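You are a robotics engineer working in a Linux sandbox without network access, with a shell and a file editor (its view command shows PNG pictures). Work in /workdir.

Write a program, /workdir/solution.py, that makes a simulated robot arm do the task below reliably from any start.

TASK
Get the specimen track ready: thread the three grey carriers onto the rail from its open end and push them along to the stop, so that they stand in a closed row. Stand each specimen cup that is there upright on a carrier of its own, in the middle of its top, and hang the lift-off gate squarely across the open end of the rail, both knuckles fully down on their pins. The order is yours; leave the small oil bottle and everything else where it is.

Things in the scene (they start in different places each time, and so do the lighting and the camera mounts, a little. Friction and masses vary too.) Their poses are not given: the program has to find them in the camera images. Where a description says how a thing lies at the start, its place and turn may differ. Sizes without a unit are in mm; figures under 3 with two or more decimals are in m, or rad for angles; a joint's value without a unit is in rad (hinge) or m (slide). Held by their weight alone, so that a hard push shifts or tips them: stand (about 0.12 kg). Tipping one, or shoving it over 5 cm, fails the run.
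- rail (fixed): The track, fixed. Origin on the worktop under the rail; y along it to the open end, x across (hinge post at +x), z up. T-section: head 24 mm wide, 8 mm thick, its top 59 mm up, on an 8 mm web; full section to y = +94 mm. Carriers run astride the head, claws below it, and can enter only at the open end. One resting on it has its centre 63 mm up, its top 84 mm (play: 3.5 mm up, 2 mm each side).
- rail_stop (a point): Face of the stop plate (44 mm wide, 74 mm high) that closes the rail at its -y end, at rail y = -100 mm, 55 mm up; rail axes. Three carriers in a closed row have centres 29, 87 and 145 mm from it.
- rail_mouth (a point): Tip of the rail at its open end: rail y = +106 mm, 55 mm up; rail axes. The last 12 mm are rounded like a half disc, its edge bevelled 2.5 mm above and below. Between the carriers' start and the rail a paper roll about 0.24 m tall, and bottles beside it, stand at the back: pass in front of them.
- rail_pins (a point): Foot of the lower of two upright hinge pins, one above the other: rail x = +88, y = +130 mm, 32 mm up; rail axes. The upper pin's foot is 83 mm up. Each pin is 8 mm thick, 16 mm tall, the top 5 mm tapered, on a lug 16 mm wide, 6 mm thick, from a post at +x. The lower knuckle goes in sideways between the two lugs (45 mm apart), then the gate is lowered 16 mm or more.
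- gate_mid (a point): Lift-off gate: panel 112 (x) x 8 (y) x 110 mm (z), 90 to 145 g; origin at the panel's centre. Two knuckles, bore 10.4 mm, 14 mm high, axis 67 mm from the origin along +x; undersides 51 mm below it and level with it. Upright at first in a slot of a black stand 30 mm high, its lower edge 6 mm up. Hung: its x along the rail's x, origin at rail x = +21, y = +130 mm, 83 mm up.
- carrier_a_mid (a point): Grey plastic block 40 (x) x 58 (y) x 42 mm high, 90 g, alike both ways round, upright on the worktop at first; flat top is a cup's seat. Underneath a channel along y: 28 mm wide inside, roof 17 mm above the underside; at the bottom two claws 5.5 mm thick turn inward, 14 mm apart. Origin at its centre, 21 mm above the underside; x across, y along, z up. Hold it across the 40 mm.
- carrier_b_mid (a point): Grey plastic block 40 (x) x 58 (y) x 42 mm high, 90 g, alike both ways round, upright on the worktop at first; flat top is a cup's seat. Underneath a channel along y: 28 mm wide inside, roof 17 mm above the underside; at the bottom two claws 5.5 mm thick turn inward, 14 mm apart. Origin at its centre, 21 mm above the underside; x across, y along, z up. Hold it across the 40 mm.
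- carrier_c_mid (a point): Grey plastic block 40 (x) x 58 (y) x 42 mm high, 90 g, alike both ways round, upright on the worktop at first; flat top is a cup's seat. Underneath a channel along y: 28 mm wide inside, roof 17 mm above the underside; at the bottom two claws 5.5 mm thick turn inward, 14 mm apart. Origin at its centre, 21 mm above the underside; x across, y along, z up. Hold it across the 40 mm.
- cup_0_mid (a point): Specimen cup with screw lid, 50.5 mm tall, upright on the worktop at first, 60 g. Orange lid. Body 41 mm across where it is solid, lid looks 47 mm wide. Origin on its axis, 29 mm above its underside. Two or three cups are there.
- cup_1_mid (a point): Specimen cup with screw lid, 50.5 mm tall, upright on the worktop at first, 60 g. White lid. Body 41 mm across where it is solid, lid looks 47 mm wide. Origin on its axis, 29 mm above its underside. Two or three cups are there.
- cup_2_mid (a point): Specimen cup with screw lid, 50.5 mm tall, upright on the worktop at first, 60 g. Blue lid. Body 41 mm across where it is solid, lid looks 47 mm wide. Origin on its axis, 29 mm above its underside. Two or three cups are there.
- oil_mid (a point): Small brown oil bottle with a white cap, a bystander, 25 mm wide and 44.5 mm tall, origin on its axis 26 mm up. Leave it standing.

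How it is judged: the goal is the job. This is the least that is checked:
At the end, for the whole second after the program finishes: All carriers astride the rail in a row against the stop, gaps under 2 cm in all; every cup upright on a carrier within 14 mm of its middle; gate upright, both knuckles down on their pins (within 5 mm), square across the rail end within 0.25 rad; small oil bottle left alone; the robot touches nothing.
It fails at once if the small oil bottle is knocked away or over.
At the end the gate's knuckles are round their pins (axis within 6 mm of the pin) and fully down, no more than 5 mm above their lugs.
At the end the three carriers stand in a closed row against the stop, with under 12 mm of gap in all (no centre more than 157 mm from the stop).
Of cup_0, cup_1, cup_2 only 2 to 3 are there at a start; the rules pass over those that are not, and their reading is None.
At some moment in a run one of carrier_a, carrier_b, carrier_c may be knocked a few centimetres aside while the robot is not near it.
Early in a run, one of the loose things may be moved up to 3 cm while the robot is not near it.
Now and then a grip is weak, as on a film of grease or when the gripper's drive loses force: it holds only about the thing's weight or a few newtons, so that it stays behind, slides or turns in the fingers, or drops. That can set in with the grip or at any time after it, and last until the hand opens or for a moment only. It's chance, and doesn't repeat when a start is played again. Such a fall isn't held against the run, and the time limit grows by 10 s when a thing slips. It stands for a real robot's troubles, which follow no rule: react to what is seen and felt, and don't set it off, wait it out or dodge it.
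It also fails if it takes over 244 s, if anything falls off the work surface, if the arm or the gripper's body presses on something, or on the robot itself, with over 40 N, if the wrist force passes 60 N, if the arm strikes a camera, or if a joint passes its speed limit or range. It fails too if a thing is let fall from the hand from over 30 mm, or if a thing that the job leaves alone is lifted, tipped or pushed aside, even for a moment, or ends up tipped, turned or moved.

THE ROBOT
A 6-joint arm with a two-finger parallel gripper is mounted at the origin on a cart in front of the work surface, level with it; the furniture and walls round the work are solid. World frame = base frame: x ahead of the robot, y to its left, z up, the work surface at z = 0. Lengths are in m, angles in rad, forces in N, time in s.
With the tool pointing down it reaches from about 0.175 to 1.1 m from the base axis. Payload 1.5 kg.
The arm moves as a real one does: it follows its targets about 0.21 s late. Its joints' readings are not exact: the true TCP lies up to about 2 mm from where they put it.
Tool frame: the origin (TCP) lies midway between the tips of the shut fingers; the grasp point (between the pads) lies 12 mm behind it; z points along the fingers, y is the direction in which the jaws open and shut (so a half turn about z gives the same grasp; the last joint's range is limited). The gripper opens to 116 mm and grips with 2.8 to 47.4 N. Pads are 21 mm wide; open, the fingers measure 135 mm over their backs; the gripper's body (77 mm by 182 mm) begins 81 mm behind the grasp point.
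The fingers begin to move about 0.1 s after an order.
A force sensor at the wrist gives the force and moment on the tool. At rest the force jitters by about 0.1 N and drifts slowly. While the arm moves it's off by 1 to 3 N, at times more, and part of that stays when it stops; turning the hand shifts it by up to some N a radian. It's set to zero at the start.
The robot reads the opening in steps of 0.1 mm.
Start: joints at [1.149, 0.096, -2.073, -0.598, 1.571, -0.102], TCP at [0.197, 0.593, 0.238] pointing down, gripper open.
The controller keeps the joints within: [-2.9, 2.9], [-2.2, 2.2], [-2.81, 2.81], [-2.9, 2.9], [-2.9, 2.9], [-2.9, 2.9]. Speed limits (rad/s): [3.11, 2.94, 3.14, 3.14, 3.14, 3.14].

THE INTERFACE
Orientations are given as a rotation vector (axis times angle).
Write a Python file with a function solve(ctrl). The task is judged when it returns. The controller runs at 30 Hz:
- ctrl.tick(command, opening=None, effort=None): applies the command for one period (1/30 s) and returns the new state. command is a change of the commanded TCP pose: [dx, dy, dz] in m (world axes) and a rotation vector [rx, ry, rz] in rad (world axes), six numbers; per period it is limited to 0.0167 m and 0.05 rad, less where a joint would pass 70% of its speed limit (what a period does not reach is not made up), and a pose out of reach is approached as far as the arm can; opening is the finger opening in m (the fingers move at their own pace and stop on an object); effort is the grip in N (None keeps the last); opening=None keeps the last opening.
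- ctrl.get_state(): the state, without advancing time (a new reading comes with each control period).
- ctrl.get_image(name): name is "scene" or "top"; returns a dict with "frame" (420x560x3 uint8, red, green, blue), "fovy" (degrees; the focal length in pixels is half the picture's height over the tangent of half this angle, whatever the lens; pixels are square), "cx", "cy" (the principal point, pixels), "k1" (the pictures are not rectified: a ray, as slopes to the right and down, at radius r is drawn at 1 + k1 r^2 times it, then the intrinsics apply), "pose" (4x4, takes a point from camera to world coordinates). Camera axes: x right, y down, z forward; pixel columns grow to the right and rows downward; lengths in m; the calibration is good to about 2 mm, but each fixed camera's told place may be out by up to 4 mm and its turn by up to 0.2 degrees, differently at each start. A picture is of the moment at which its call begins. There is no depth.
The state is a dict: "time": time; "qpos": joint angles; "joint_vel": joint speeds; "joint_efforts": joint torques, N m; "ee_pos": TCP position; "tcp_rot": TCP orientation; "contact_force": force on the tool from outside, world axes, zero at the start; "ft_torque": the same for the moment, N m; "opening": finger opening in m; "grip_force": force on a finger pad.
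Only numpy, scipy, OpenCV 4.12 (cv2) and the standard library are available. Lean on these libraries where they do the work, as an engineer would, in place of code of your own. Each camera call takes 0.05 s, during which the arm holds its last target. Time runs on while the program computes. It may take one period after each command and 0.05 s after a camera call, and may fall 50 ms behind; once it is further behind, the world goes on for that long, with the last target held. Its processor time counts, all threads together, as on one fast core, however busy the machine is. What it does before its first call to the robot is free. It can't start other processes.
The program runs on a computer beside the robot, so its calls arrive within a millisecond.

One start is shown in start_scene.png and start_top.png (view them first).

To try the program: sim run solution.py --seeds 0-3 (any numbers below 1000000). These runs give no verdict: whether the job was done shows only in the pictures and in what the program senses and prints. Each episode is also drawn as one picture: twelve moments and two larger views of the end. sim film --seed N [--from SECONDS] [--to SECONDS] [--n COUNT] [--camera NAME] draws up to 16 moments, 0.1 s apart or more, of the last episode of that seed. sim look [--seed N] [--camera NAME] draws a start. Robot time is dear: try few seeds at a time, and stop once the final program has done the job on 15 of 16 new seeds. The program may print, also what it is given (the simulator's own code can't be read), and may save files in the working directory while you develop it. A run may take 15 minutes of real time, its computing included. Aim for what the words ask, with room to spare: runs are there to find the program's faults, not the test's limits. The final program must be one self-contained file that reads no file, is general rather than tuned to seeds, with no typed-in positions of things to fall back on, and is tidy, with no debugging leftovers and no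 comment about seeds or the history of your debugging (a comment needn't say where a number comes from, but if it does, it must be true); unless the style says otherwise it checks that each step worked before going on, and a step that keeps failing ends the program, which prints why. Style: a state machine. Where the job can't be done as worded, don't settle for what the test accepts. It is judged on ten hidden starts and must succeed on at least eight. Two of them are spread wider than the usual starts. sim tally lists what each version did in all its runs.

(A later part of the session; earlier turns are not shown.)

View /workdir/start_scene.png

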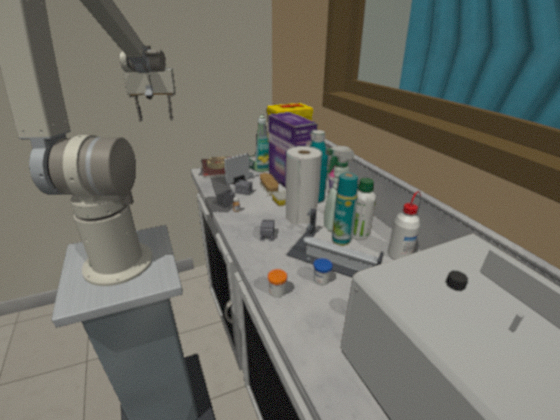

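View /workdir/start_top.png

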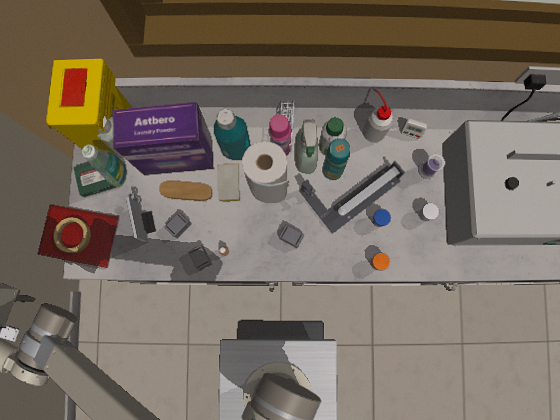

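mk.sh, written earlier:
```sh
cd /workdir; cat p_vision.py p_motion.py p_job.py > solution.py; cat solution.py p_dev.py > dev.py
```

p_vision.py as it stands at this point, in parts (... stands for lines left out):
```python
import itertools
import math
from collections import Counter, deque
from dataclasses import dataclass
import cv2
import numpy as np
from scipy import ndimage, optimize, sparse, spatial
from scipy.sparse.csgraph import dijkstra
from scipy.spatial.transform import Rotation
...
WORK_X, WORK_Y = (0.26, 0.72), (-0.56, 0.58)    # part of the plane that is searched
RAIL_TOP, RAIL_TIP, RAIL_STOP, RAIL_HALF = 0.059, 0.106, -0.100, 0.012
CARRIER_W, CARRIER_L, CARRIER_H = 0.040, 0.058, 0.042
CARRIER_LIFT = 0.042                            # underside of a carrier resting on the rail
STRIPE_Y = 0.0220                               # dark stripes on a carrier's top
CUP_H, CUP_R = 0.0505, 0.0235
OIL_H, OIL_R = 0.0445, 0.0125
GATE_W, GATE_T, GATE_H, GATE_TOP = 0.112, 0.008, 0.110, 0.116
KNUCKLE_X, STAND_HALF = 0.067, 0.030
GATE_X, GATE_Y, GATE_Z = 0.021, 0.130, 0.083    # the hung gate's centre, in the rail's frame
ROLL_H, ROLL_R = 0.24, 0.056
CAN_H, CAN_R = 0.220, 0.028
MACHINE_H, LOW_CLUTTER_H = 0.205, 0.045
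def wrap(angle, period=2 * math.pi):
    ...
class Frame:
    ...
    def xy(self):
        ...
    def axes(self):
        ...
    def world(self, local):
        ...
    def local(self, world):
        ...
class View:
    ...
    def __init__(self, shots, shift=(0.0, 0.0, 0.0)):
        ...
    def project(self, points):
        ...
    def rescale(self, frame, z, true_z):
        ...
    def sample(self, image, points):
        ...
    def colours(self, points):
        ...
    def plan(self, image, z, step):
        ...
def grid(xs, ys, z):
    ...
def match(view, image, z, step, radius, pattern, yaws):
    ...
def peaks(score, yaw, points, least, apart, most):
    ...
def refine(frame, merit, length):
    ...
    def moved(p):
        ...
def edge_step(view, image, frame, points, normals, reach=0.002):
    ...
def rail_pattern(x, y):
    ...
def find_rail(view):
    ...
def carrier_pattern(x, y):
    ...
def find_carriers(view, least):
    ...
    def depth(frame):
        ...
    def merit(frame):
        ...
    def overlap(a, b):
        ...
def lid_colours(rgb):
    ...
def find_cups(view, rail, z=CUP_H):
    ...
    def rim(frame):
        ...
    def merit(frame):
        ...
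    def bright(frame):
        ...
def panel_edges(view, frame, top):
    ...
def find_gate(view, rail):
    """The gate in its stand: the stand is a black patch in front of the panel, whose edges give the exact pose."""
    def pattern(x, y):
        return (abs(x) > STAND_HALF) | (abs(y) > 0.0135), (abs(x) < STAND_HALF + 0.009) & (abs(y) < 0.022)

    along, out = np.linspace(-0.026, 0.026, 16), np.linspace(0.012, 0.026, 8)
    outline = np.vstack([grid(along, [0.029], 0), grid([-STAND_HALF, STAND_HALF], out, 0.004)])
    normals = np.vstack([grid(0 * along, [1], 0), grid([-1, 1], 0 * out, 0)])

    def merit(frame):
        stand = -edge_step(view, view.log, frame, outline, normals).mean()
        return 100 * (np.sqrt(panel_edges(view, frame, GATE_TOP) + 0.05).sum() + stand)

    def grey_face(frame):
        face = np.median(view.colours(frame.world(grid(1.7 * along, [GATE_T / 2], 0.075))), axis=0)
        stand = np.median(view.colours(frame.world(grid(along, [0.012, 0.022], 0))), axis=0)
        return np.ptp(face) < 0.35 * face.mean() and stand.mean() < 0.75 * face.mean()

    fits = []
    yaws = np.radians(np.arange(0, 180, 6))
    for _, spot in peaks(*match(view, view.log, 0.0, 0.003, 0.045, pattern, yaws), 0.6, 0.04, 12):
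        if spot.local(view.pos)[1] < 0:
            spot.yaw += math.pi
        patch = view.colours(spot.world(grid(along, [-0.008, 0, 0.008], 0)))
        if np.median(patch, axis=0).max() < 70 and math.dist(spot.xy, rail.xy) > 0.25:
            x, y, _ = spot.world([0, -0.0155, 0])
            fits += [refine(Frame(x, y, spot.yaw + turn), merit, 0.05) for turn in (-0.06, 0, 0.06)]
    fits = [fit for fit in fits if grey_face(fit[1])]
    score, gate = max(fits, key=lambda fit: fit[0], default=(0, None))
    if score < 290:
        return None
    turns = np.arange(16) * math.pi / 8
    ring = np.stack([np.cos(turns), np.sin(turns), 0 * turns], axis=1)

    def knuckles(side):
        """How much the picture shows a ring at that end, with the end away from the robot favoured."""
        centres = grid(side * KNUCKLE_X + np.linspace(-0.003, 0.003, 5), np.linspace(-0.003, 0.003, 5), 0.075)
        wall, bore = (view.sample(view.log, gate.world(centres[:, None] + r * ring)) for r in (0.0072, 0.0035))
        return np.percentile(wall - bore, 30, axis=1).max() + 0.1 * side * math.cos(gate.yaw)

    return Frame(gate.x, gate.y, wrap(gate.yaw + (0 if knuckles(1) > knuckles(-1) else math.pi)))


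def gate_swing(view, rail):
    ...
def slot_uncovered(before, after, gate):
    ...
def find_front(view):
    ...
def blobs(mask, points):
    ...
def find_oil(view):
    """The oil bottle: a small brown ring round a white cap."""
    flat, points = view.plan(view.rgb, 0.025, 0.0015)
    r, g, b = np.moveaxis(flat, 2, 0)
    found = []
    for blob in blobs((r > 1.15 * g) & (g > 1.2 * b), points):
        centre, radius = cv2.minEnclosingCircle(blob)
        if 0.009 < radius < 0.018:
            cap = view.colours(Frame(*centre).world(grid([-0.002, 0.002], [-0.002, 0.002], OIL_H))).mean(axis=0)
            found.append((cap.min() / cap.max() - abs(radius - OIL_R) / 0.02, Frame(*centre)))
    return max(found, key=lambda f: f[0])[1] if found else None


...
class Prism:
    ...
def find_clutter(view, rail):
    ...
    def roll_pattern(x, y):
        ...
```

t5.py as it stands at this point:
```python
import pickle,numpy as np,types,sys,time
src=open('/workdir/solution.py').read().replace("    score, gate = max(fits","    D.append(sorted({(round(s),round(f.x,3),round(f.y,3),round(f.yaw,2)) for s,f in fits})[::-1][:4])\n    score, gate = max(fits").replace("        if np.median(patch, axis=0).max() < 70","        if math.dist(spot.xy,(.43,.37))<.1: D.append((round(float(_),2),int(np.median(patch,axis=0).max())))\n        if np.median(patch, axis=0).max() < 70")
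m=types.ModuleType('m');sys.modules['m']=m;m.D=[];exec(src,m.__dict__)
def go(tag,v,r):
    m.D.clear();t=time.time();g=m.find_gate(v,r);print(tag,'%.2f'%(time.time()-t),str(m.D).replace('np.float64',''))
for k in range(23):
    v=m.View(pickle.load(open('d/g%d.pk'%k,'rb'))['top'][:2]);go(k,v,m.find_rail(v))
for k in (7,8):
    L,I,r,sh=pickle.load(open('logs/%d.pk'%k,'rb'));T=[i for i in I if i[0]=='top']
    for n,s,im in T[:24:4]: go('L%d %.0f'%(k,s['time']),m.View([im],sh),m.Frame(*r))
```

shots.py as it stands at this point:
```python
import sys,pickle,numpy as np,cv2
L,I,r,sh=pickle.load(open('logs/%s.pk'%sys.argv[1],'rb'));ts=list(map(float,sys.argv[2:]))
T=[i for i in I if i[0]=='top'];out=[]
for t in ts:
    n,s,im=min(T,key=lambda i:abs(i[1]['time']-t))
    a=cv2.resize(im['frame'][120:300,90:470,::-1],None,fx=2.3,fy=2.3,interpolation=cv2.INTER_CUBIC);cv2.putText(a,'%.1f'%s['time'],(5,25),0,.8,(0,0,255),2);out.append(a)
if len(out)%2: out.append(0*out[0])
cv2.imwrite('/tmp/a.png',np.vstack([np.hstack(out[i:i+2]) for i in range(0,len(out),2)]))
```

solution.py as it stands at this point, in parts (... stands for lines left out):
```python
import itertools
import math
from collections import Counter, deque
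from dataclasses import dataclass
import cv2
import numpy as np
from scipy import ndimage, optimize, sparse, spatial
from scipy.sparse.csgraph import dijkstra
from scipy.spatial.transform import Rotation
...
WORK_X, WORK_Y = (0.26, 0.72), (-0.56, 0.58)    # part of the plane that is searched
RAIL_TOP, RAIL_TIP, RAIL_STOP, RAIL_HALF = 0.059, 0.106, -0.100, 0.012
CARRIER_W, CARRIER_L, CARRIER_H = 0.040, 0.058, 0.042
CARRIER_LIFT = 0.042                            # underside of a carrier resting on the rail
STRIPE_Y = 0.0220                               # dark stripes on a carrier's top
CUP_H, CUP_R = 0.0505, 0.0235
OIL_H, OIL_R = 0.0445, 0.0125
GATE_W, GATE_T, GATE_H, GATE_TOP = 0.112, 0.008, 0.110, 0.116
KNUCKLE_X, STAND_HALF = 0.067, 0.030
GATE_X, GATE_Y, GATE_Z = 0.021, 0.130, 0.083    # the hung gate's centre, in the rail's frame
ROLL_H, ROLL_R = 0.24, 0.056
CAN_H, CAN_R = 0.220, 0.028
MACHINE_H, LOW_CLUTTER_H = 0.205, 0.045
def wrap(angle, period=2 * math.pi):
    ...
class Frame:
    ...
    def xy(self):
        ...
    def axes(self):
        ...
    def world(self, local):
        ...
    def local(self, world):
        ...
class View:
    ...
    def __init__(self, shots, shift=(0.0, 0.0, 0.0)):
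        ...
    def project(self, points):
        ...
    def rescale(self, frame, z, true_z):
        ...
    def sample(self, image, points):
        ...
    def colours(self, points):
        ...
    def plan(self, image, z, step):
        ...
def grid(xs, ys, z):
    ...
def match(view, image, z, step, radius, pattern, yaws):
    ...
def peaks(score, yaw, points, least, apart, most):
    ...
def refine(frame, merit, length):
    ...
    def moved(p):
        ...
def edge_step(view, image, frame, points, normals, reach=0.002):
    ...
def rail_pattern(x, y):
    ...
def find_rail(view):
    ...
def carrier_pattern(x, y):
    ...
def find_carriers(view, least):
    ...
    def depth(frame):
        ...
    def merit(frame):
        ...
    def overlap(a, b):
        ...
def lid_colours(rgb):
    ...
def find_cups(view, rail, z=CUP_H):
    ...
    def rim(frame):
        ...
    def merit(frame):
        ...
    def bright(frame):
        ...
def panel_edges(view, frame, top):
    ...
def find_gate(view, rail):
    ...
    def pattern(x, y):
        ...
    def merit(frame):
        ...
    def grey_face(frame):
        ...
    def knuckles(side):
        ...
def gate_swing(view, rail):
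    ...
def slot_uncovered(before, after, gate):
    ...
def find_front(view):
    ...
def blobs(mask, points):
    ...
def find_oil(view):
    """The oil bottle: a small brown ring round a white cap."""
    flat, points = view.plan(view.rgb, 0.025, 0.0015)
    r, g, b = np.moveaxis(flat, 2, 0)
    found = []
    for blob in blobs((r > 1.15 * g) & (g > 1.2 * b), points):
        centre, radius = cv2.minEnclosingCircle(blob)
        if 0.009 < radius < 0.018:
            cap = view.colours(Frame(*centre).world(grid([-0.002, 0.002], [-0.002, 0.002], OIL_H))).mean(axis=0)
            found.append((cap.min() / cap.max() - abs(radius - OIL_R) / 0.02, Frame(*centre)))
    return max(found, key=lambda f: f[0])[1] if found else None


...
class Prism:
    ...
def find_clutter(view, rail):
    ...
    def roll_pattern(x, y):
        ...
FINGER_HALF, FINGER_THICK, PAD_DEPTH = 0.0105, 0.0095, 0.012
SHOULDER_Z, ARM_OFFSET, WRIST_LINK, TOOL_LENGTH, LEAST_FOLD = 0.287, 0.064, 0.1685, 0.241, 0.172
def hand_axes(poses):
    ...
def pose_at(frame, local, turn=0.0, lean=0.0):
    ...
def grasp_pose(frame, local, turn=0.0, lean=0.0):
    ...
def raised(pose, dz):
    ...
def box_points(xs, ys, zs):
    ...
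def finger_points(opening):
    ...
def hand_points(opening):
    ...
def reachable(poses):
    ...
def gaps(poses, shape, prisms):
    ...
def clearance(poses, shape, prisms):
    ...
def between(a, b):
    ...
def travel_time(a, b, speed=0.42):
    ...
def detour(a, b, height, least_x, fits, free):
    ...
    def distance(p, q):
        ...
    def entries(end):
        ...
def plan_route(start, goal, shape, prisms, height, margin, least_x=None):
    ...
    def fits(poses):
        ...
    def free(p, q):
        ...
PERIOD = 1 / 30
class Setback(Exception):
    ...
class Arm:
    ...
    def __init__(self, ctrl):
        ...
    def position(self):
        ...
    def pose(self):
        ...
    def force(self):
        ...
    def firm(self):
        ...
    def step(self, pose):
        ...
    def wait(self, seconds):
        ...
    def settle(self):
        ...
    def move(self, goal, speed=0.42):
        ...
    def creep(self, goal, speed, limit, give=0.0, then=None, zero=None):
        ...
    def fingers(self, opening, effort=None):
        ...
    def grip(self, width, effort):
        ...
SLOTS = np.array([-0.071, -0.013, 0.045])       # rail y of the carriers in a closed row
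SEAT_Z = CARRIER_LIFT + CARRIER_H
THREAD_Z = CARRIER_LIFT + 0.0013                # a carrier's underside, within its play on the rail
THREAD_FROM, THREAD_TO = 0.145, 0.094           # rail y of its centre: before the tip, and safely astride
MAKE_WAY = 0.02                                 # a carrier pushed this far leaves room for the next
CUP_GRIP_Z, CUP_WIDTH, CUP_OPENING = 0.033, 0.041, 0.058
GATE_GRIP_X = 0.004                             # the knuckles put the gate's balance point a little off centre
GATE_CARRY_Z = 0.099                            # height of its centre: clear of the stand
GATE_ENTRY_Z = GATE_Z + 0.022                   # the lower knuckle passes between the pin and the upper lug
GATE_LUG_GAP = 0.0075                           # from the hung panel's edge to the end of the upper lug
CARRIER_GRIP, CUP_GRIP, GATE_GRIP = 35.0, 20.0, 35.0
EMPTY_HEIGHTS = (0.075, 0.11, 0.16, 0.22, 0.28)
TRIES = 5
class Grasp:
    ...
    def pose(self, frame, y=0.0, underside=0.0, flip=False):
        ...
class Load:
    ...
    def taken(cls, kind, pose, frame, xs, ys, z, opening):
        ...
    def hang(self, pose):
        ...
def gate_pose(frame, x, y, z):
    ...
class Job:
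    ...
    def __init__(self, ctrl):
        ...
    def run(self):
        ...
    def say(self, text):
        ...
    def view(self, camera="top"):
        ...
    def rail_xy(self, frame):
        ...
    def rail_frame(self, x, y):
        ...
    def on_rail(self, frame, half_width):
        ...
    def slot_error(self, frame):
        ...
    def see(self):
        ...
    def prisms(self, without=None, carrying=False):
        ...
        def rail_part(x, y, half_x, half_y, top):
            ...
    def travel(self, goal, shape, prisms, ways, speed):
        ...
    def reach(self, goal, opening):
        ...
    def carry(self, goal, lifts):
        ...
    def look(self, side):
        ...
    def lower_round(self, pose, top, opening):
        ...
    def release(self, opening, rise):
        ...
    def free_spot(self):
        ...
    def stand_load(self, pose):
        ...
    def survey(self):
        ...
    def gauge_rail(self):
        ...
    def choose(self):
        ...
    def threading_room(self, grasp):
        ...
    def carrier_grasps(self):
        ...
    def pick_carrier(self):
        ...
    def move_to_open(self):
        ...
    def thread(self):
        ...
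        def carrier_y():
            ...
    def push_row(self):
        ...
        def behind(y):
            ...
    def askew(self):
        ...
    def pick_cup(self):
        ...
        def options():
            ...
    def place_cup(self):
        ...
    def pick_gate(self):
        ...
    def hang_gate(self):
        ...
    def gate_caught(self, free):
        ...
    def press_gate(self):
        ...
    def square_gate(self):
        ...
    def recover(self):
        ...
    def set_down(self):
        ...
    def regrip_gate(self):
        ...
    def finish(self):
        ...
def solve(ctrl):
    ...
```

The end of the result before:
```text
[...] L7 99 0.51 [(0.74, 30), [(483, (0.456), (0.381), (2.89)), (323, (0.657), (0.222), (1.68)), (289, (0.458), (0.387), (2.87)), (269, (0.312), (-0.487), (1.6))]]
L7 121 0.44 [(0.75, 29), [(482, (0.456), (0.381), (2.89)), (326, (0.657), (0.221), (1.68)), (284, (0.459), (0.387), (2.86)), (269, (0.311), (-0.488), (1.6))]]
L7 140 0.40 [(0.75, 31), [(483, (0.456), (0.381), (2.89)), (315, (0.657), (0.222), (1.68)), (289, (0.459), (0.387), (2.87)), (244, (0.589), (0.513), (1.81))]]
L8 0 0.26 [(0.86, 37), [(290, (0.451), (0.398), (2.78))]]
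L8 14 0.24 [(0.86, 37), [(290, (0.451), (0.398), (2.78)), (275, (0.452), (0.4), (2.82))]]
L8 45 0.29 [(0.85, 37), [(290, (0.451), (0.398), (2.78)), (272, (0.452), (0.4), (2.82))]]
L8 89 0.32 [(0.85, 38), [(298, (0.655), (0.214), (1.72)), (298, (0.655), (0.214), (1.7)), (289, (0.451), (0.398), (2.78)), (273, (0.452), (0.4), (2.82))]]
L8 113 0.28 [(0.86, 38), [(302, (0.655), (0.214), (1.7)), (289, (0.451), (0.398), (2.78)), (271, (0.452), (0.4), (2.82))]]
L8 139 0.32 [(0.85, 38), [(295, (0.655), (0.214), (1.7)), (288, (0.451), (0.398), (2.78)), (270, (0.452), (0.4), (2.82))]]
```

```bash
cd /workdir; python3 - <<'E'
def rep(a,b):
    global s
    assert s.count(a)==1,(s.count(a),a)
    s=s.replace(a,b)
def between(a,b,new):
    global s
    i=s.index(a);j=s.index(b,i);s=s[:i]+new+s[j:]
s=open('p_vision.py').read()
between("    def grey_face","    fits = []\n    yaws","")
rep("    fits = [fit for fit in fits if grey_face(fit[1])]\n","")
between("        patch = view.colours(spot","    score, gate = max",'''        patch = np.median(view.colours(spot.world(grid(along, [-0.008, 0, 0.008], 0))), axis=0)
        if patch.max() < 70 and np.ptp(patch) < 0.25 * patch.max() + 5 and math.dist(spot.xy, rail.xy) > 0.25:
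            tries = [Frame(*spot.world([0, back, 0])[:2], spot.yaw + turn)
                     for back in np.arange(-0.023, -0.008, 0.002) for turn in np.arange(-0.12, 0.13, 0.03)]
            fits += [refine(frame, merit, 0.05) for frame in sorted(tries, key=merit)[-2:]]
''')
rep("score < 290","score < 330")
open('p_vision.py','w').write(s)
E
sed -i 's/if np.median(patch, axis=0).max() < 70/if patch.max() < 70/g; s/int(np.median(patch,axis=0).max())/patch.astype(int).tolist()/' t5.py; sh mk.sh; python3 t5.py
```

```text
0 0.14 [(0.84, [19, 19, 22]), (0.67, [91, 95, 102]), [(440, (0.439), (0.397), (3.07))]]
1 0.19 [(0.92, [11, 11, 12]), (0.69, [67, 68, 69]), [(428, (0.448), (0.41), (3.33)), (197, (0.47), (0.301), (2.47)), (192, (0.472), (0.3), (2.4))]]
2 0.13 [(0.87, [9, 9, 10]), [(507, (0.458), (0.404), (2.8))]]
3 0.18 [(0.71, [46, 46, 48]), [(458, (0.36), (0.389), (2.86)), (225, (0.255), (0.581), (3.01)), (193, (0.265), (0.583), (3.09))]]
4 0.11 [(0.76, [28, 28, 30]), [(478, (0.451), (0.391), (2.89))]]
5 0.18 [(0.77, [31, 30, 32]), [(507, (0.397), (0.396), (2.77)), (248, (0.71), (-0.073), (-0.07))]]
6 0.17 [(0.75, [35, 32, 34]), [(512, (0.469), (0.398), (3.02)), (199, (0.706), (-0.008), (2.92)), (179, (0.699), (-0.006), (3.28))]]
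7 0.17 [(0.72, [32, 32, 34]), [(514, (0.4), (0.322), (3.41)), (256, (0.657), (-0.079), (1.34)), (256, (0.657), (-0.079), (1.32))]]
8 0.14 [(0.79, [22, 23, 25]), [(483, (0.452), (0.378), (3.04))]]
9 0.14 [(0.78, [32, 32, 34]), [(490, (0.425), (0.4), (3.48))]]
10 0.12 [(0.9, [35, 33, 34]), [(403, (0.451), (0.386), (3.41))]]
11 0.12 [(0.89, [13, 13, 16]), [(489, (0.386), (0.349), (2.84))]]
12 0.09 [(0.81, [27, 27, 28]), [(489, (0.445), (0.389), (2.84))]]
13 0.13 [(0.83, [26, 23, 25]), [(495, (0.436), (0.409), (2.74)), (245, (0.259), (0.581), (3.07))]]
14 0.10 [(0.76, [35, 34, 34]), [(501, (0.393), (0.346), (3.24))]]
15 0.10 [(0.85, [26, 26, 29]), [(447, (0.452), (0.375), (3.32))]]
16 0.14 [(0.73, [32, 28, 30]), [(512, (0.451), (0.387), (3.02)), (231, (0.275), (0.586), (3.3))]]
17 0.15 [(0.82, [26, 27, 30]), [(473, (0.398), (0.356), (3.43)), (224, (0.723), (-0.079), (0.1)), (215, (0.718), (-0.076), (-0.07))]]
18 0.10 [(0.78, [24, 23, 27]), [(488, (0.471), (0.385), (3.21))]]
19 0.10 [(0.78, [46, 44, 45]), [(443, (0.373), (0.379), (3.18))]]
20 0.08 [(0.96, [22, 22, 24]), (0.65, [82, 83, 83]), [(401, (0.41), (0.344), (3.55))]]
21 0.08 [(0.78, [40, 38, 39]), [(439, (0.458), (0.416), (2.84))]]
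22 0.09 [(0.86, [14, 12, 15]), [(482, (0.448), (0.408), (3.41))]]
L7 0 0.13 [(0.75, [28, 27, 30]), [(482, (0.456), (0.381), (2.89)), (284, (0.31), (-0.479), (1.53)), (281, (0.31), (-0.482), (1.53))]]
L7 13 0.08 [(0.74, [28, 27, 30]), [(480, (0.456), (0.381), (2.89))]]
L7 49 0.14 [(0.74, [28, 29, 31]), [(485, (0.456), (0.381), (2.89)), (291, (0.309), (-0.467), (1.59)), (285, (0.31), (-0.479), (1.53))]]
L7 99 0.16 [(0.74, [26, 27, 30]), [(483, (0.456), (0.381), (2.89)), (285, (0.31), (-0.476), (1.53)), (284, (0.31), (-0.482), (1.53)), (181, (0.441), (-0.556), (1.44))]]
L7 121 0.16 [(0.75, [27, 26, 29]), [(482, (0.456), (0.381), (2.89)), (285, (0.31), (-0.479), (1.53)), (281, (0.31), (-0.482), (1.53))]]
L7 140 0.09 [(0.75, [29, 28, 31]), [(483, (0.456), (0.381), (2.89))]]
L8 0 0.09 [(0.86, [37, 35, 36]), [(390, (0.449), (0.393), (2.83))]]
L8 14 0.09 [(0.86, [36, 35, 37]), [(389, (0.449), (0.393), (2.83))]]
L8 45 0.09 [(0.85, [37, 35, 37]), [(391, (0.449), (0.393), (2.83))]]
L8 89 0.09 [(0.85, [38, 36, 38]), [(390, (0.449), (0.393), (2.83))]]
L8 113 0.09 [(0.86, [38, 36, 38]), [(388, (0.449), (0.393), (2.83))]]
L8 139 0.12 [(0.85, [38, 37, 38]), [(387, (0.449), (0.393), (2.83)), (295, (0.655), (0.214), (1.7)), (266, (0.655), (0.219), (1.67))]]
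```

```bash
cd /workdir; cat > f.sh <<'E'
grep -v "picking up\|corrected\|touch \[\|^ *slot\|^ *swing\|printed\|drawn\|threaded to" | sed 's/peaks (.*limit)//'
E
sim run dev.py --seeds 30-35 > r1.txt; sh f.sh < r1.txt
```

```text
seed 30: ran (149.12 s, 6.22 s of it while the program computed)
  : {'wrist_N': 11.31, 'joint_speed': 0.67}
      77.4 s  row closed, its end +0.4 mm from its place
     126.1 s  weight 1.1166672045579908
     134.8 s  post x 0.01996715313916222
     139.3 s  down [ 0.00101987 -0.00041865 -0.00034391]
     140.2 s  pull [-0.00191846  0.0005142  -0.00020899]
     146.0 s  gate hung, its top -2.3 mm from its height
     147.2 s  done: 3 cups within 2.8 mm of the middle, gate -0.05 rad from square
    log 10
seed 31: ran (169.61 s, 7.71 s of it while the program computed)
  : {'wrist_N': 14.03, 'joint_speed': 0.56}
      96.5 s  row closed, its end +0.4 mm from its place
     146.2 s  weight 0.9781549700156761
     155.0 s  post x 0.01982030514890872
     159.6 s  down [ 0.000968   -0.00054147 -0.00046844]
     160.6 s  pull [-0.00182672  0.00030916 -0.00053334]
     166.3 s  gate hung, its top -2.3 mm from its height
     167.6 s  done: 3 cups within 3.0 mm of the middle, gate -0.02 rad from square
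    log 11
seed 32: ran (132.12 s, 5.59 s of it while the program computed)
  : {'wrist_N': 12.64, 'joint_speed': 0.49}
      74.0 s  row closed, its end +0.4 mm from its place
     109.2 s  weight 1.14851310911259
     117.8 s  post x 0.020831811757987286
     122.4 s  down [ 0.00095374 -0.00044713 -0.000505  ]
     123.2 s  pull [-0.00188198  0.00036275 -0.00030367]
     128.9 s  gate hung, its top -2.3 mm from its height
     130.2 s  done: 2 cups within 1.9 mm of the middle, gate -0.02 rad from square
    log 9
seed 33: ran (142.0 s, 5.83 s of it while the program computed)
  : {'wrist_N': 13.19, 'joint_speed': 0.51}
      82.1 s  row closed, its end +0.4 mm from its place
     118.8 s  weight 1.157484142576921
     127.5 s  post x 0.019842748628881583
     132.0 s  down [ 0.00103952 -0.00034335 -0.00048319]
     132.9 s  pull [-0.00190518  0.00039962 -0.00038676]
     138.7 s  gate hung, its top -2.3 mm from its height
     140.0 s  done: 2 cups within 2.6 mm of the middle, gate -0.02 rad from square
    log 12
seed 34: ran (157.51 s, 6.88 s of it while the program computed)
  : {'wrist_N': 12.72, 'joint_speed': 0.5}
      85.6 s  row closed, its end +0.6 mm from its place
     105.2 s  pick_cup: the grip weakened to 11.7 N
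     134.9 s  weight 1.3183058911115233
     143.1 s  post x 0.018917828635641516
     147.6 s  down [ 0.00099679 -0.00055003 -0.0003881 ]
     148.5 s  pull [-0.00188125  0.00038356 -0.00032126]
     154.3 s  gate hung, its top -2.3 mm from its height
     155.5 s  done: 2 cups within 2.0 mm of the middle, gate -0.03 rad from square
    log 14
seed 35: ran (147.41 s, 5.84 s of it while the program computed)
  : {'wrist_N': 11.77, 'joint_speed': 0.67}
      74.7 s  row closed, its end +0.4 mm from its place
     124.6 s  weight 1.3810919053449817
     133.1 s  post x 0.01957293452372788
     137.7 s  down [ 0.00091558 -0.0004448  -0.00050266]
     138.5 s  pull [-0.00180353  0.00020457  0.00065763]
     144.3 s  gate hung, its top -2.3 mm from its height
     145.4 s  done: 3 cups within 2.1 mm of the middle, gate -0.02 rad from square
    log 13
6 run
```

```bash
cd /workdir; cat > ends.py <<'E'
import sys,glob,os,cv2,numpy as np
out=[]
for s in sys.argv[1:]:
    f=max(glob.glob('pics/film_*_%s.png'%s),key=os.path.getmtime);a=cv2.imread(f)
    top=a[675+150:675+320,60:500];sc=a[675+180:675+330,600+250:600+440]
    t=np.hstack([cv2.resize(top,(621,240),interpolation=cv2.INTER_CUBIC),cv2.resize(sc,(304,240),interpolation=cv2.INTER_CUBIC)]);cv2.putText(t,s,(5,25),0,.9,(0,0,255),2);out.append(t)
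if len(out)%2: out.append(0*out[0])
cv2.imwrite('/tmp/a.png',np.vstack([np.hstack(out[i:i+2]) for i in range(0,len(out),2)]))
E
python3 ends.py 19 20 30 31 32 33 34 35; sim tally | tail -4
```

View /tmp/a.png

```text
version 8, dev.py: 2 runs, on seeds 20-21; peak wrist force 47 N, highest fall 0 mm, largest shift of a thing to be left alone 2 mm
version 9, dev.py: 4 runs, on seeds 19-20,30-31; peak wrist force 46 N, highest fall 2 mm, largest shift of a thing to be left alone 5 mm
version 10, dev.py: 6 runs, on seeds 30-35; peak wrist force 14 N, highest fall 1 mm, largest shift of a thing to be left alone 3 mm
The program as it stands hasn't run.
```

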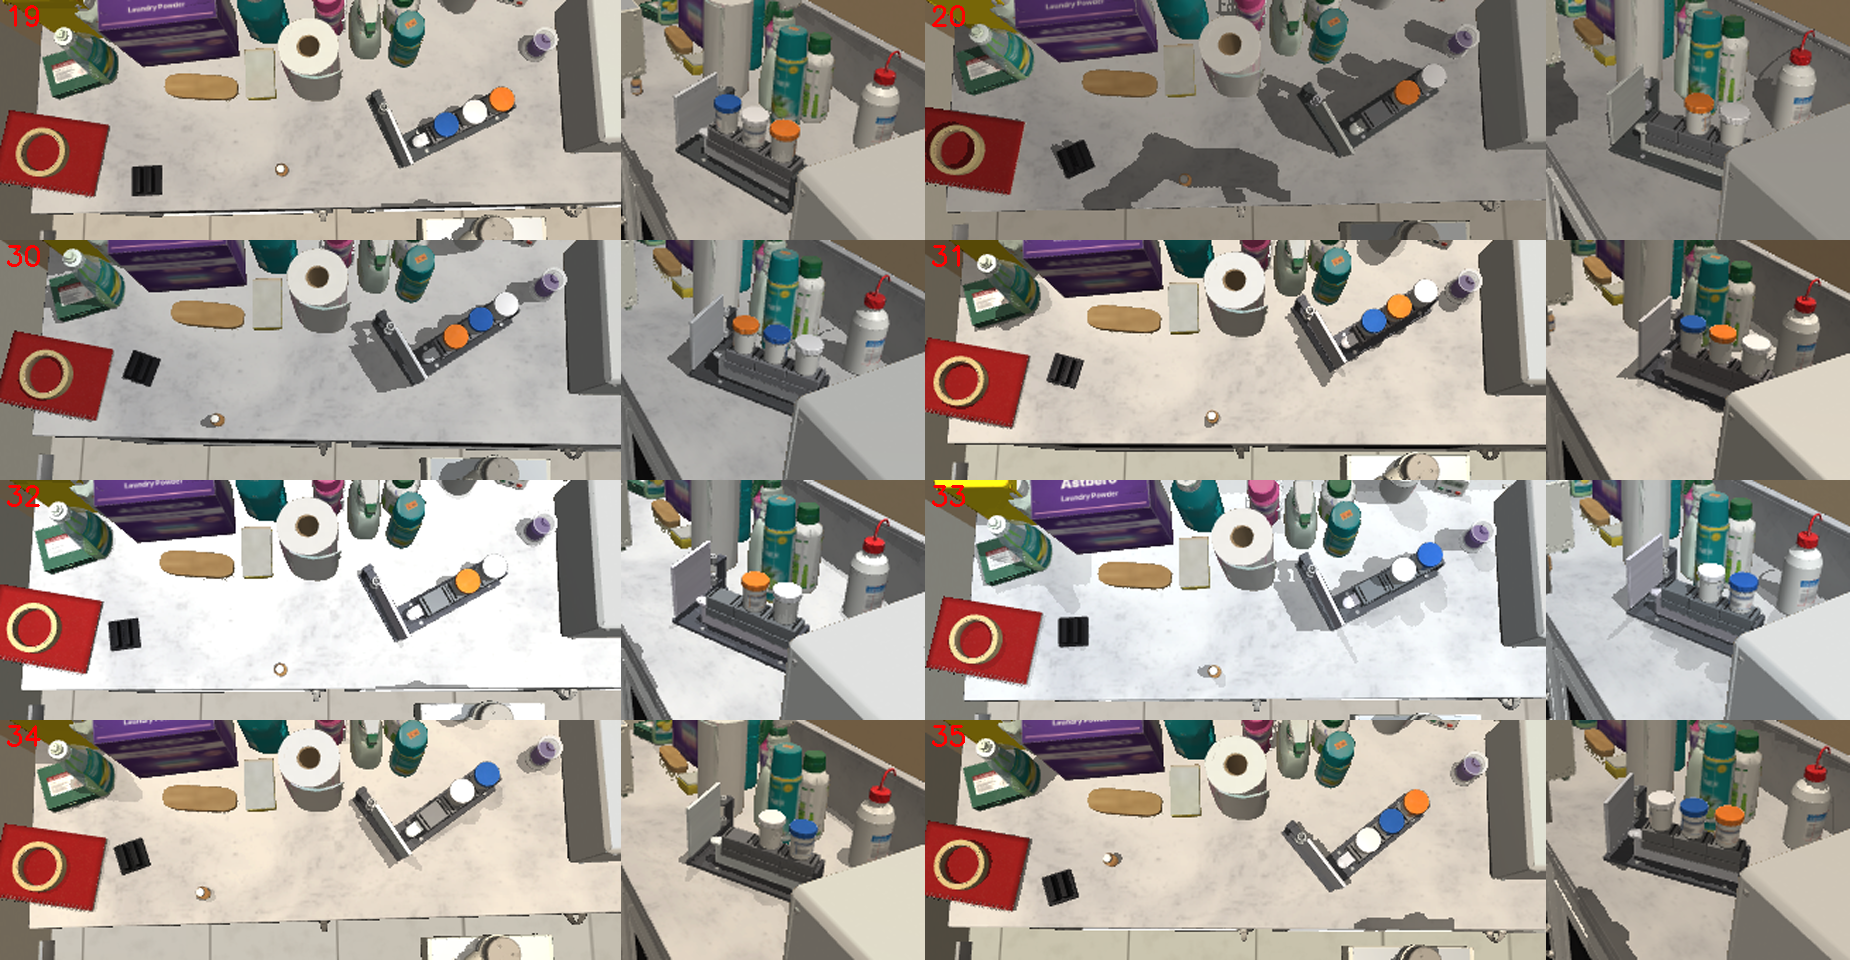

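```bash
cd /workdir; sim tally | cut -c1-170| sed -n 3,8p; cat > t6.py <<'E'
from solution import *
import pickle,sys
out=[]
for k in sys.argv[1:]:
    L,I,r,sh=pickle.load(open('logs/%s.pk'%k,'rb'));T=[i for i in I if i[0]=='top'];R=Frame(*r)
    a,b=View([T[0][2],T[1][2]],sh),View([T[-1][2]],sh)
    o1,o2=find_oil(a),find_oil(b)
    g=find_gate(a,R);xs=np.arange(.06,-.06,-.0005)
    P=lambda v:v.sample(v.grey,g.world(grid(xs,xs,0))).reshape(len(xs),-1)
    i=np.flatnonzero((L[:,-1]>0)&(L[:,-1]<.01))[0]
    pre=[t for t in T if t[1]['time']<L[i,0]][-1];g2=find_gate(View([pre[2]],sh),R)
    print(k,'oil',np.round((o2.xy-o1.xy)*1e3,1),'gate moved before pick',np.round((g2.xy-g.xy)*1e3,1),'hand vs gate',np.round(g2.local(L[i,6:9])*1e3,1),'M',np.round((L[i-12:i+1,12:15]-L[i-15,12:15])@g.axes[:,0],2))
    A,B=P(a),P(b);out.append(np.stack([A,B,B],-1))
cv2.imwrite('/tmp/a.png',np.hstack(out).clip(0,255).astype('u1'))
E
python3 t6.py 5 6 9 10 11 12 13 14
```

View /tmp/a.png

```text
version 3, e1.py: 1 runs, on seeds 9; peak wrist force 1 N, highest fall 0 mm, largest shift of a thing to be left alone 0 mm
version 4, e1.py: 1 runs, on seeds 9; peak wrist force 51 N, highest fall 0 mm, largest shift of a thing to be left alone 0 mm
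version 5, dev.py: 1 runs, on seeds 9; peak wrist force 13 N, highest fall 25 mm, largest shift of a thing to be left alone 1 mm
version 6, dev.py: 1 runs, on seeds 4; peak wrist force 23 N, highest fall 0 mm, largest shift of a thing to be left alone 0 mm
version 7, dev.py: 1 runs, on seeds 4; peak wrist force 22 N, highest fall 0 mm, largest shift of a thing to be left alone 0 mm
version 8, dev.py: 2 runs, on seeds 20-21; peak wrist force 47 N, highest fall 0 mm, largest shift of a thing to be left alone 2 mm
5 oil [ 0.2 -0.7] gate moved before pick [0.1 0. ] hand vs gate [ 3.9  2.2 49.7] M [ 0.   -0.    0.01 -0.    0.   -0.   -0.02 -0.04  0.09  0.06  0.02  0.02
  0.  ]
6 oil [-0.9 -0.6] gate moved before pick [-0.  -0.1] hand vs gate [ 4.2  0.5 49.2] M [-0.01 -0.01  0.   -0.01 -0.01 -0.01 -0.   -0.    0.06  0.    0.01  0.02
  0.02]
9 oil [-0.4 -0.1] gate moved before pick [ 0. -0.] hand vs gate [ 4.1  0.5 49.2] M [-0.    0.    0.    0.    0.01 -0.   -0.   -0.21  0.28 -0.01  0.03  0.
  0.02]
10 oil [0.1 0.2] gate moved before pick [ 0. -0.] hand vs gate [ 3.8  0.6 49.3] M [ 0.    0.   -0.   -0.01 -0.01 -0.   -0.   -0.01 -0.02  0.02  0.03  0.03
  0.02]
11 oil [169.2  68.1] gate moved before pick [ 0. -0.] hand vs gate [ 4.   0.4 49.2] M [-0.   -0.01 -0.   -0.01 -0.01 -0.01 -0.   -0.01  0.04  0.    0.   -0.01
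  0.  ]
12 oil [-0.5 -0.4] gate moved before pick [0.2 0. ] hand vs gate [ 4.2  0.4 49.2] M [ 0.    0.01  0.    0.01  0.01  0.01  0.01 -0.36  0.18 -0.   -0.01  0.02
  0.01]
13 oil [0.1 0.3] gate moved before pick [-0.  0.] hand vs gate [ 4.1  0.8 49.3] M [ 0.   -0.01 -0.01 -0.01 -0.01 -0.01 -0.   -0.04  0.32 -0.05 -0.02  0.01
 -0.  ]
14 oil [-0.5 -0.6] gate moved before pick [0.1 0. ] hand vs gate [ 4.2  0.4 49.2] M [-0.01 -0.01 -0.01 -0.01 -0.01  0.01 -0.01 -0.01  0.24 -0.   -0.02 -0.01
 -0.02]
```

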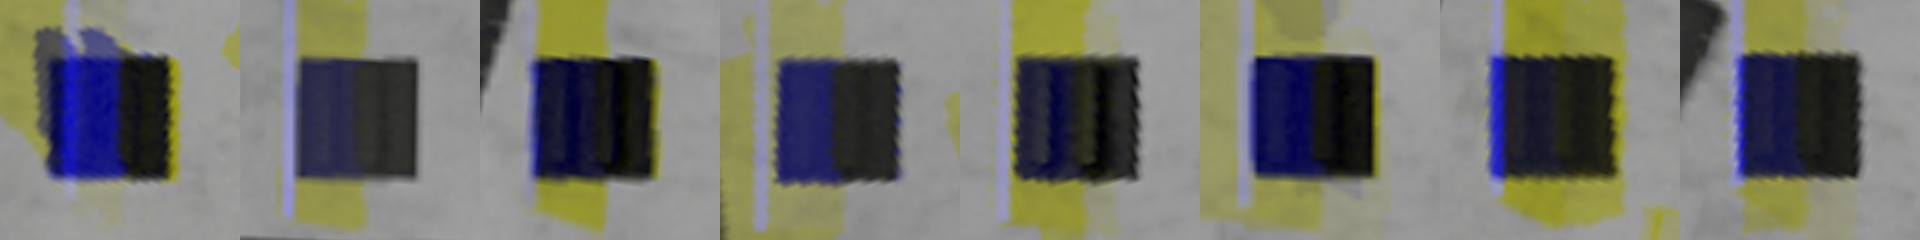

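```bash
cd /workdir; cat > t7.py <<'E'
import pickle,numpy as np,types,sys
src=open('/workdir/solution.py').read().replace("    return max(found, key=lambda f: f[0])[1] if found else None","    D.append(sorted([(round(float(s),2),round(f.x,2),round(f.y,2)) for s,f in found])[::-1][:3])\n    return max(found, key=lambda f: f[0])[1] if found else None")
m=types.ModuleType('m');sys.modules['m']=m;m.D=[];exec(src,m.__dict__)
for k in range(2,15):
    L,I,r,sh=pickle.load(open('logs/%d.pk'%k,'rb'));T=[i for i in I if i[0]=='top'];m.D.clear()
    for j in range(0,len(T),2): m.find_oil(m.View([t[2] for t in T[j:j+2]],sh))
    b=[d[0] if d else (0,0,0) for d in m.D];med=np.median(b,0)
    print(k,med,'min',min(x[0] for x in b),'2nd',max([d[1] for d in m.D if len(d)>1]or[0]),'odd',[(j,d) for j,d in enumerate(m.D) if not d or np.hypot(*(np.array(d[0][1:])-med[1:]))>.015])
E
python3 t7.py
```

```text
2 [0.89 0.4  0.1 ] min 0.87 2nd (0.38, 0.68, -0.18) odd []
3 [0.94 0.36 0.13] min 0.92 2nd (0.37, 0.68, -0.18) odd []
4 [0.94 0.38 0.31] min 0.92 2nd (0.72, 0.63, 0.03) odd []
5 [0.945 0.36  0.13 ] min 0.93 2nd (0.38, 0.68, -0.18) odd []
6 [0.87 0.39 0.1 ] min 0.85 2nd (0.58, 0.69, -0.17) odd []
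7 [0.86 0.36 0.08] min 0.85 2nd (0.48, 0.69, -0.18) odd []
8 [0.98 0.35 0.23] min 0.97 2nd (0.42, 0.69, -0.17) odd []
9 [0.99 0.35 0.09] min 0.97 2nd (0.63, 0.53, 0.14) odd []
10 [0.98 0.35 0.23] min 0.97 2nd (0.43, 0.69, -0.17) odd []
11 [0.86 0.36 0.08] min 0.85 2nd (0.86, 0.36, 0.08) odd [(12, [(0.91, 0.53, 0.15), (0.86, 0.36, 0.08), (0.52, 0.69, -0.18)])]
12 [0.96 0.36 0.1 ] min 0.95 2nd (0.39, 0.68, -0.17) odd []
13 [0.87 0.44 0.28] min 0.87 2nd (0.6, 0.61, 0.56) odd []
14 [0.79 0.37 0.25] min 0.78 2nd (0.5, 0.61, 0.45) odd []
```

```bash
cd /workdir; python3 - <<'E'
def rep(a,b):
    global s
    assert s.count(a)==1,(s.count(a),a)
    s=s.replace(a,b)
s=open('p_vision.py').read()
rep('''            found.append((cap.min() / cap.max() - abs(radius - OIL_R) / 0.02, Frame(*centre)))''','''            roundness = cv2.contourArea(cv2.convexHull(blob)) / (math.pi * radius ** 2)
            found.append((cap.min() / cap.max() + roundness - abs(radius - OIL_R) / 0.02, Frame(*centre)))''')
open('p_vision.py','w').write(s)
E
sh mk.sh; python3 t7.py
cat > hA.py <<'E'
def HOOK(j):
    done=set(); step=j.arm.step
    def s(p):
        step(p)
        if j.load and j.load.kind=='gate' and j.arm.held_width:
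            if 'a' not in done and j.arm.position[2]>.08: done.add('a'); raise Setback('FAKE weak at lift')
            if 'b' not in done and j.arm.position[1]<.15: done.add('b'); raise Setback('FAKE weak in carry')
    j.arm.step=s
E
cat > hB.py <<'E'
def HOOK(j):
    hang=j.hang_gate; n=[0]
    def hang_gate():
        global GATE_LUG_GAP
        n[0]+=1; GATE_LUG_GAP=.0125 if n[0]==1 else .0075
        return hang()
    j.hang_gate=hang_gate
    see=j.see; m=[0]
    def s():
        see()
        if j.gate_hung and not m[0]: m[0]=1; j.swing=.2
    j.see=s
E
cat > hC.py <<'E'
def HOOK(j):
    th=j.thread; n=[0]; done=set(); step=j.arm.step
    def thread():
        global THREAD_Z
        n[0]+=1; THREAD_Z=.0433-(.008 if n[0]==1 else 0)
        return th()
    j.thread=thread
    def s(p):
        step(p)
        if n[0]==3 and j.arm.held_width and 'a' not in done and j.rail.local(j.arm.position)[1]<.25:
            done.add('a'); j.arm.opening=.06; j.arm.wants_firm=False
            for i in range(8): step(j.arm.target)
            j.arm.opening=0.0; j.say('FAKE drop')
    j.arm.step=s
    pc=j.place_cup; k=[0]
    def place_cup():
        k[0]+=1; x=j.rail.x
        if k[0]==1: j.rail.x-=.012
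        try: return pc()
        finally: j.rail.x=x
    j.place_cup=place_cup
E
for h in A B C; do cat dev.py h$h.py > dev$h.py; done
(sim run devA.py --seeds 32 > rA.txt; sim run devB.py --seeds 33 > rB.txt; sim run devC.py --seeds 32 > rC.txt); cat rA.txt rB.txt | sh f.sh; cut -c1-130 rC.txt
```

```text
2 [1.6 0.4 0.1] min 1.51 2nd (0.95, 0.68, -0.18) odd []
3 [1.79 0.36 0.13] min 1.76 2nd (0.97, 0.68, -0.18) odd []
4 [1.62 0.38 0.31] min 1.59 2nd (1.18, 0.63, 0.03) odd []
5 [1.8  0.36 0.13] min 1.76 2nd (0.97, 0.68, -0.18) odd []
6 [1.42 0.39 0.1 ] min 1.4 2nd (1.16, 0.69, -0.17) odd []
7 [1.54 0.36 0.08] min 1.54 2nd (1.09, 0.69, -0.18) odd []
8 [1.7  0.35 0.23] min 1.69 2nd (1.03, 0.69, -0.17) odd []
9 [1.69 0.35 0.09] min 1.68 2nd (1.01, 0.68, -0.18) odd []
10 [1.705 0.35  0.23 ] min 1.69 2nd (1.03, 0.69, -0.17) odd []
11 [1.54 0.36 0.08] min 1.51 2nd (1.15, 0.69, -0.18) odd []
12 [1.72 0.36 0.1 ] min 1.7 2nd (0.98, 0.68, -0.17) odd []
13 [1.61 0.44 0.28] min 1.61 2nd (0.95, 0.68, -0.18) odd []
14 [1.55 0.37 0.25] min 1.54 2nd (0.96, 0.68, -0.17) odd []
seed 32: ran (151.38 s, 6.45 s of it while the program computed)
  : {'wrist_N': 12.63, 'joint_speed': 0.49}
      74.2 s  row closed, its end +0.4 mm from its place
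     108.3 s  pick_gate: FAKE weak at lift
     122.4 s  weight 1.601810334883852
     124.2 s  hang_gate: FAKE weak in carry
     137.0 s  post x 0.020111600047738275
     141.5 s  down [ 0.00100204 -0.00125928  0.00036223]
     142.4 s  pull [-1.84954487e-03  2.13152313e-04 -1.23077907e-05]
     148.1 s  gate hung, its top -2.3 mm from its height
     149.3 s  done: 2 cups within 1.9 mm of the middle, gate -0.03 rad from square
    log 15
1 run
seed 33: ran (164.58 s, 6.85 s of it while the program computed)
  : {'wrist_N': 13.18, 'joint_speed': 0.51}
      82.2 s  row closed, its end +0.4 mm from its place
     102.7 s  pick_cup: the grip weakened to 10.3 N
     130.8 s  weight 1.4580787322910493
     139.6 s  post x 0.015063396833124777
     144.7 s  down [ 0.00044375  0.00015175 -0.0047122 ]
     146.1 s  pull None
     148.4 s  pull [ 3.08320591e-04 -8.38339696e-05  9.92627034e-04]
     153.9 s  gate hung, its top -0.5 mm from its height
     162.6 s  done: 2 cups within 2.6 mm of the middle, gate -0.03 rad from square
    log 16
1 run
seed 32: ran (181.3 s, 7.97 s of it while the program computed)
  peaks (forces smoothed over 0.04 s; joint_speed as a share of its limit): {'wrist_N': 12.82, 'joint_speed': 0.49}
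  printed:
       6.5 s  rail x corrected by -4.9 mm
      11.6 s  rail y corrected by -6.0 mm
      13.8 s  picking up a carrier Grasp(z=0.029, behind=0.0, lean=0, width=0.04) 0.062 True (np.float64(-0.062000000000000194), n
      26.4 s  thread: the carrier stuck at rail y = 136 mm
      32.5 s  picking up a carrier Grasp(z=0.029, behind=0.0, lean=0, width=0.04) 0.062 True (np.float64(-0.062000000000000194), n
      48.3 s  carrier threaded to rail y = -62 mm
      51.6 s  picking up a carrier Grasp(z=0.029, behind=0.0, lean=0, width=0.04) 0.062 True (np.float64(-0.005000000000000143), n
      58.1 s  thread: the grip weakened to 6.9 N
      63.0 s  picking up a carrier Grasp(z=0.029, behind=0.0, lean=0, width=0.04) 0.062 True (np.float64(-0.005000000000000143), n
      78.6 s  carrier threaded to rail y = -5 mm
      81.8 s  picking up a carrier Grasp(z=0.029, behind=0.0, lean=0, width=0.04) 0.062 True (np.float64(0.05499999999999991), np.
      87.2 s  thread: the grip weakened to 14.8 N
      91.1 s  picking up a carrier Grasp(z=0.029, behind=0.0, lean=0, width=0.04) 0.062 True (np.float64(0.05499999999999991), np.
     104.1 s  carrier threaded to rail y = 55 mm
     112.6 s  row closed, its end +0.4 mm from its place
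     114.0 s  picking up the white cup
     123.8 s  touch [ 0.00053318  0.00018563 -0.00016622] room 0.021000000000000005
     126.0 s  picking up the white cup
     134.5 s  touch [0.00045305 0.00020463 0.00013416] room 0.021000000000000005
     136.8 s  picking up the orange cup
     146.4 s  touch [3.84878228e-04 2.89193219e-04 3.45348719e-05] room 0.01255547533385519
     149.6 s  picking up the gate
     158.4 s  weight 1.221121315840849
    slot 0.13499965
     167.1 s  post x 0.020793784806079216
     171.6 s  down [ 0.00096729 -0.00044262 -0.00052183]
     172.4 s  pull [-0.00186749  0.00036058 -0.00028723]
     178.2 s  gate hung, its top -2.3 mm from its height
    swing 0.7983989
     179.3 s  done: 2 cups within 2.0 mm of the middle, gate -0.02 rad from square
    log 17
seed 32 drawn, picture: /workdir/pics/film_43_32.png
1 run
```

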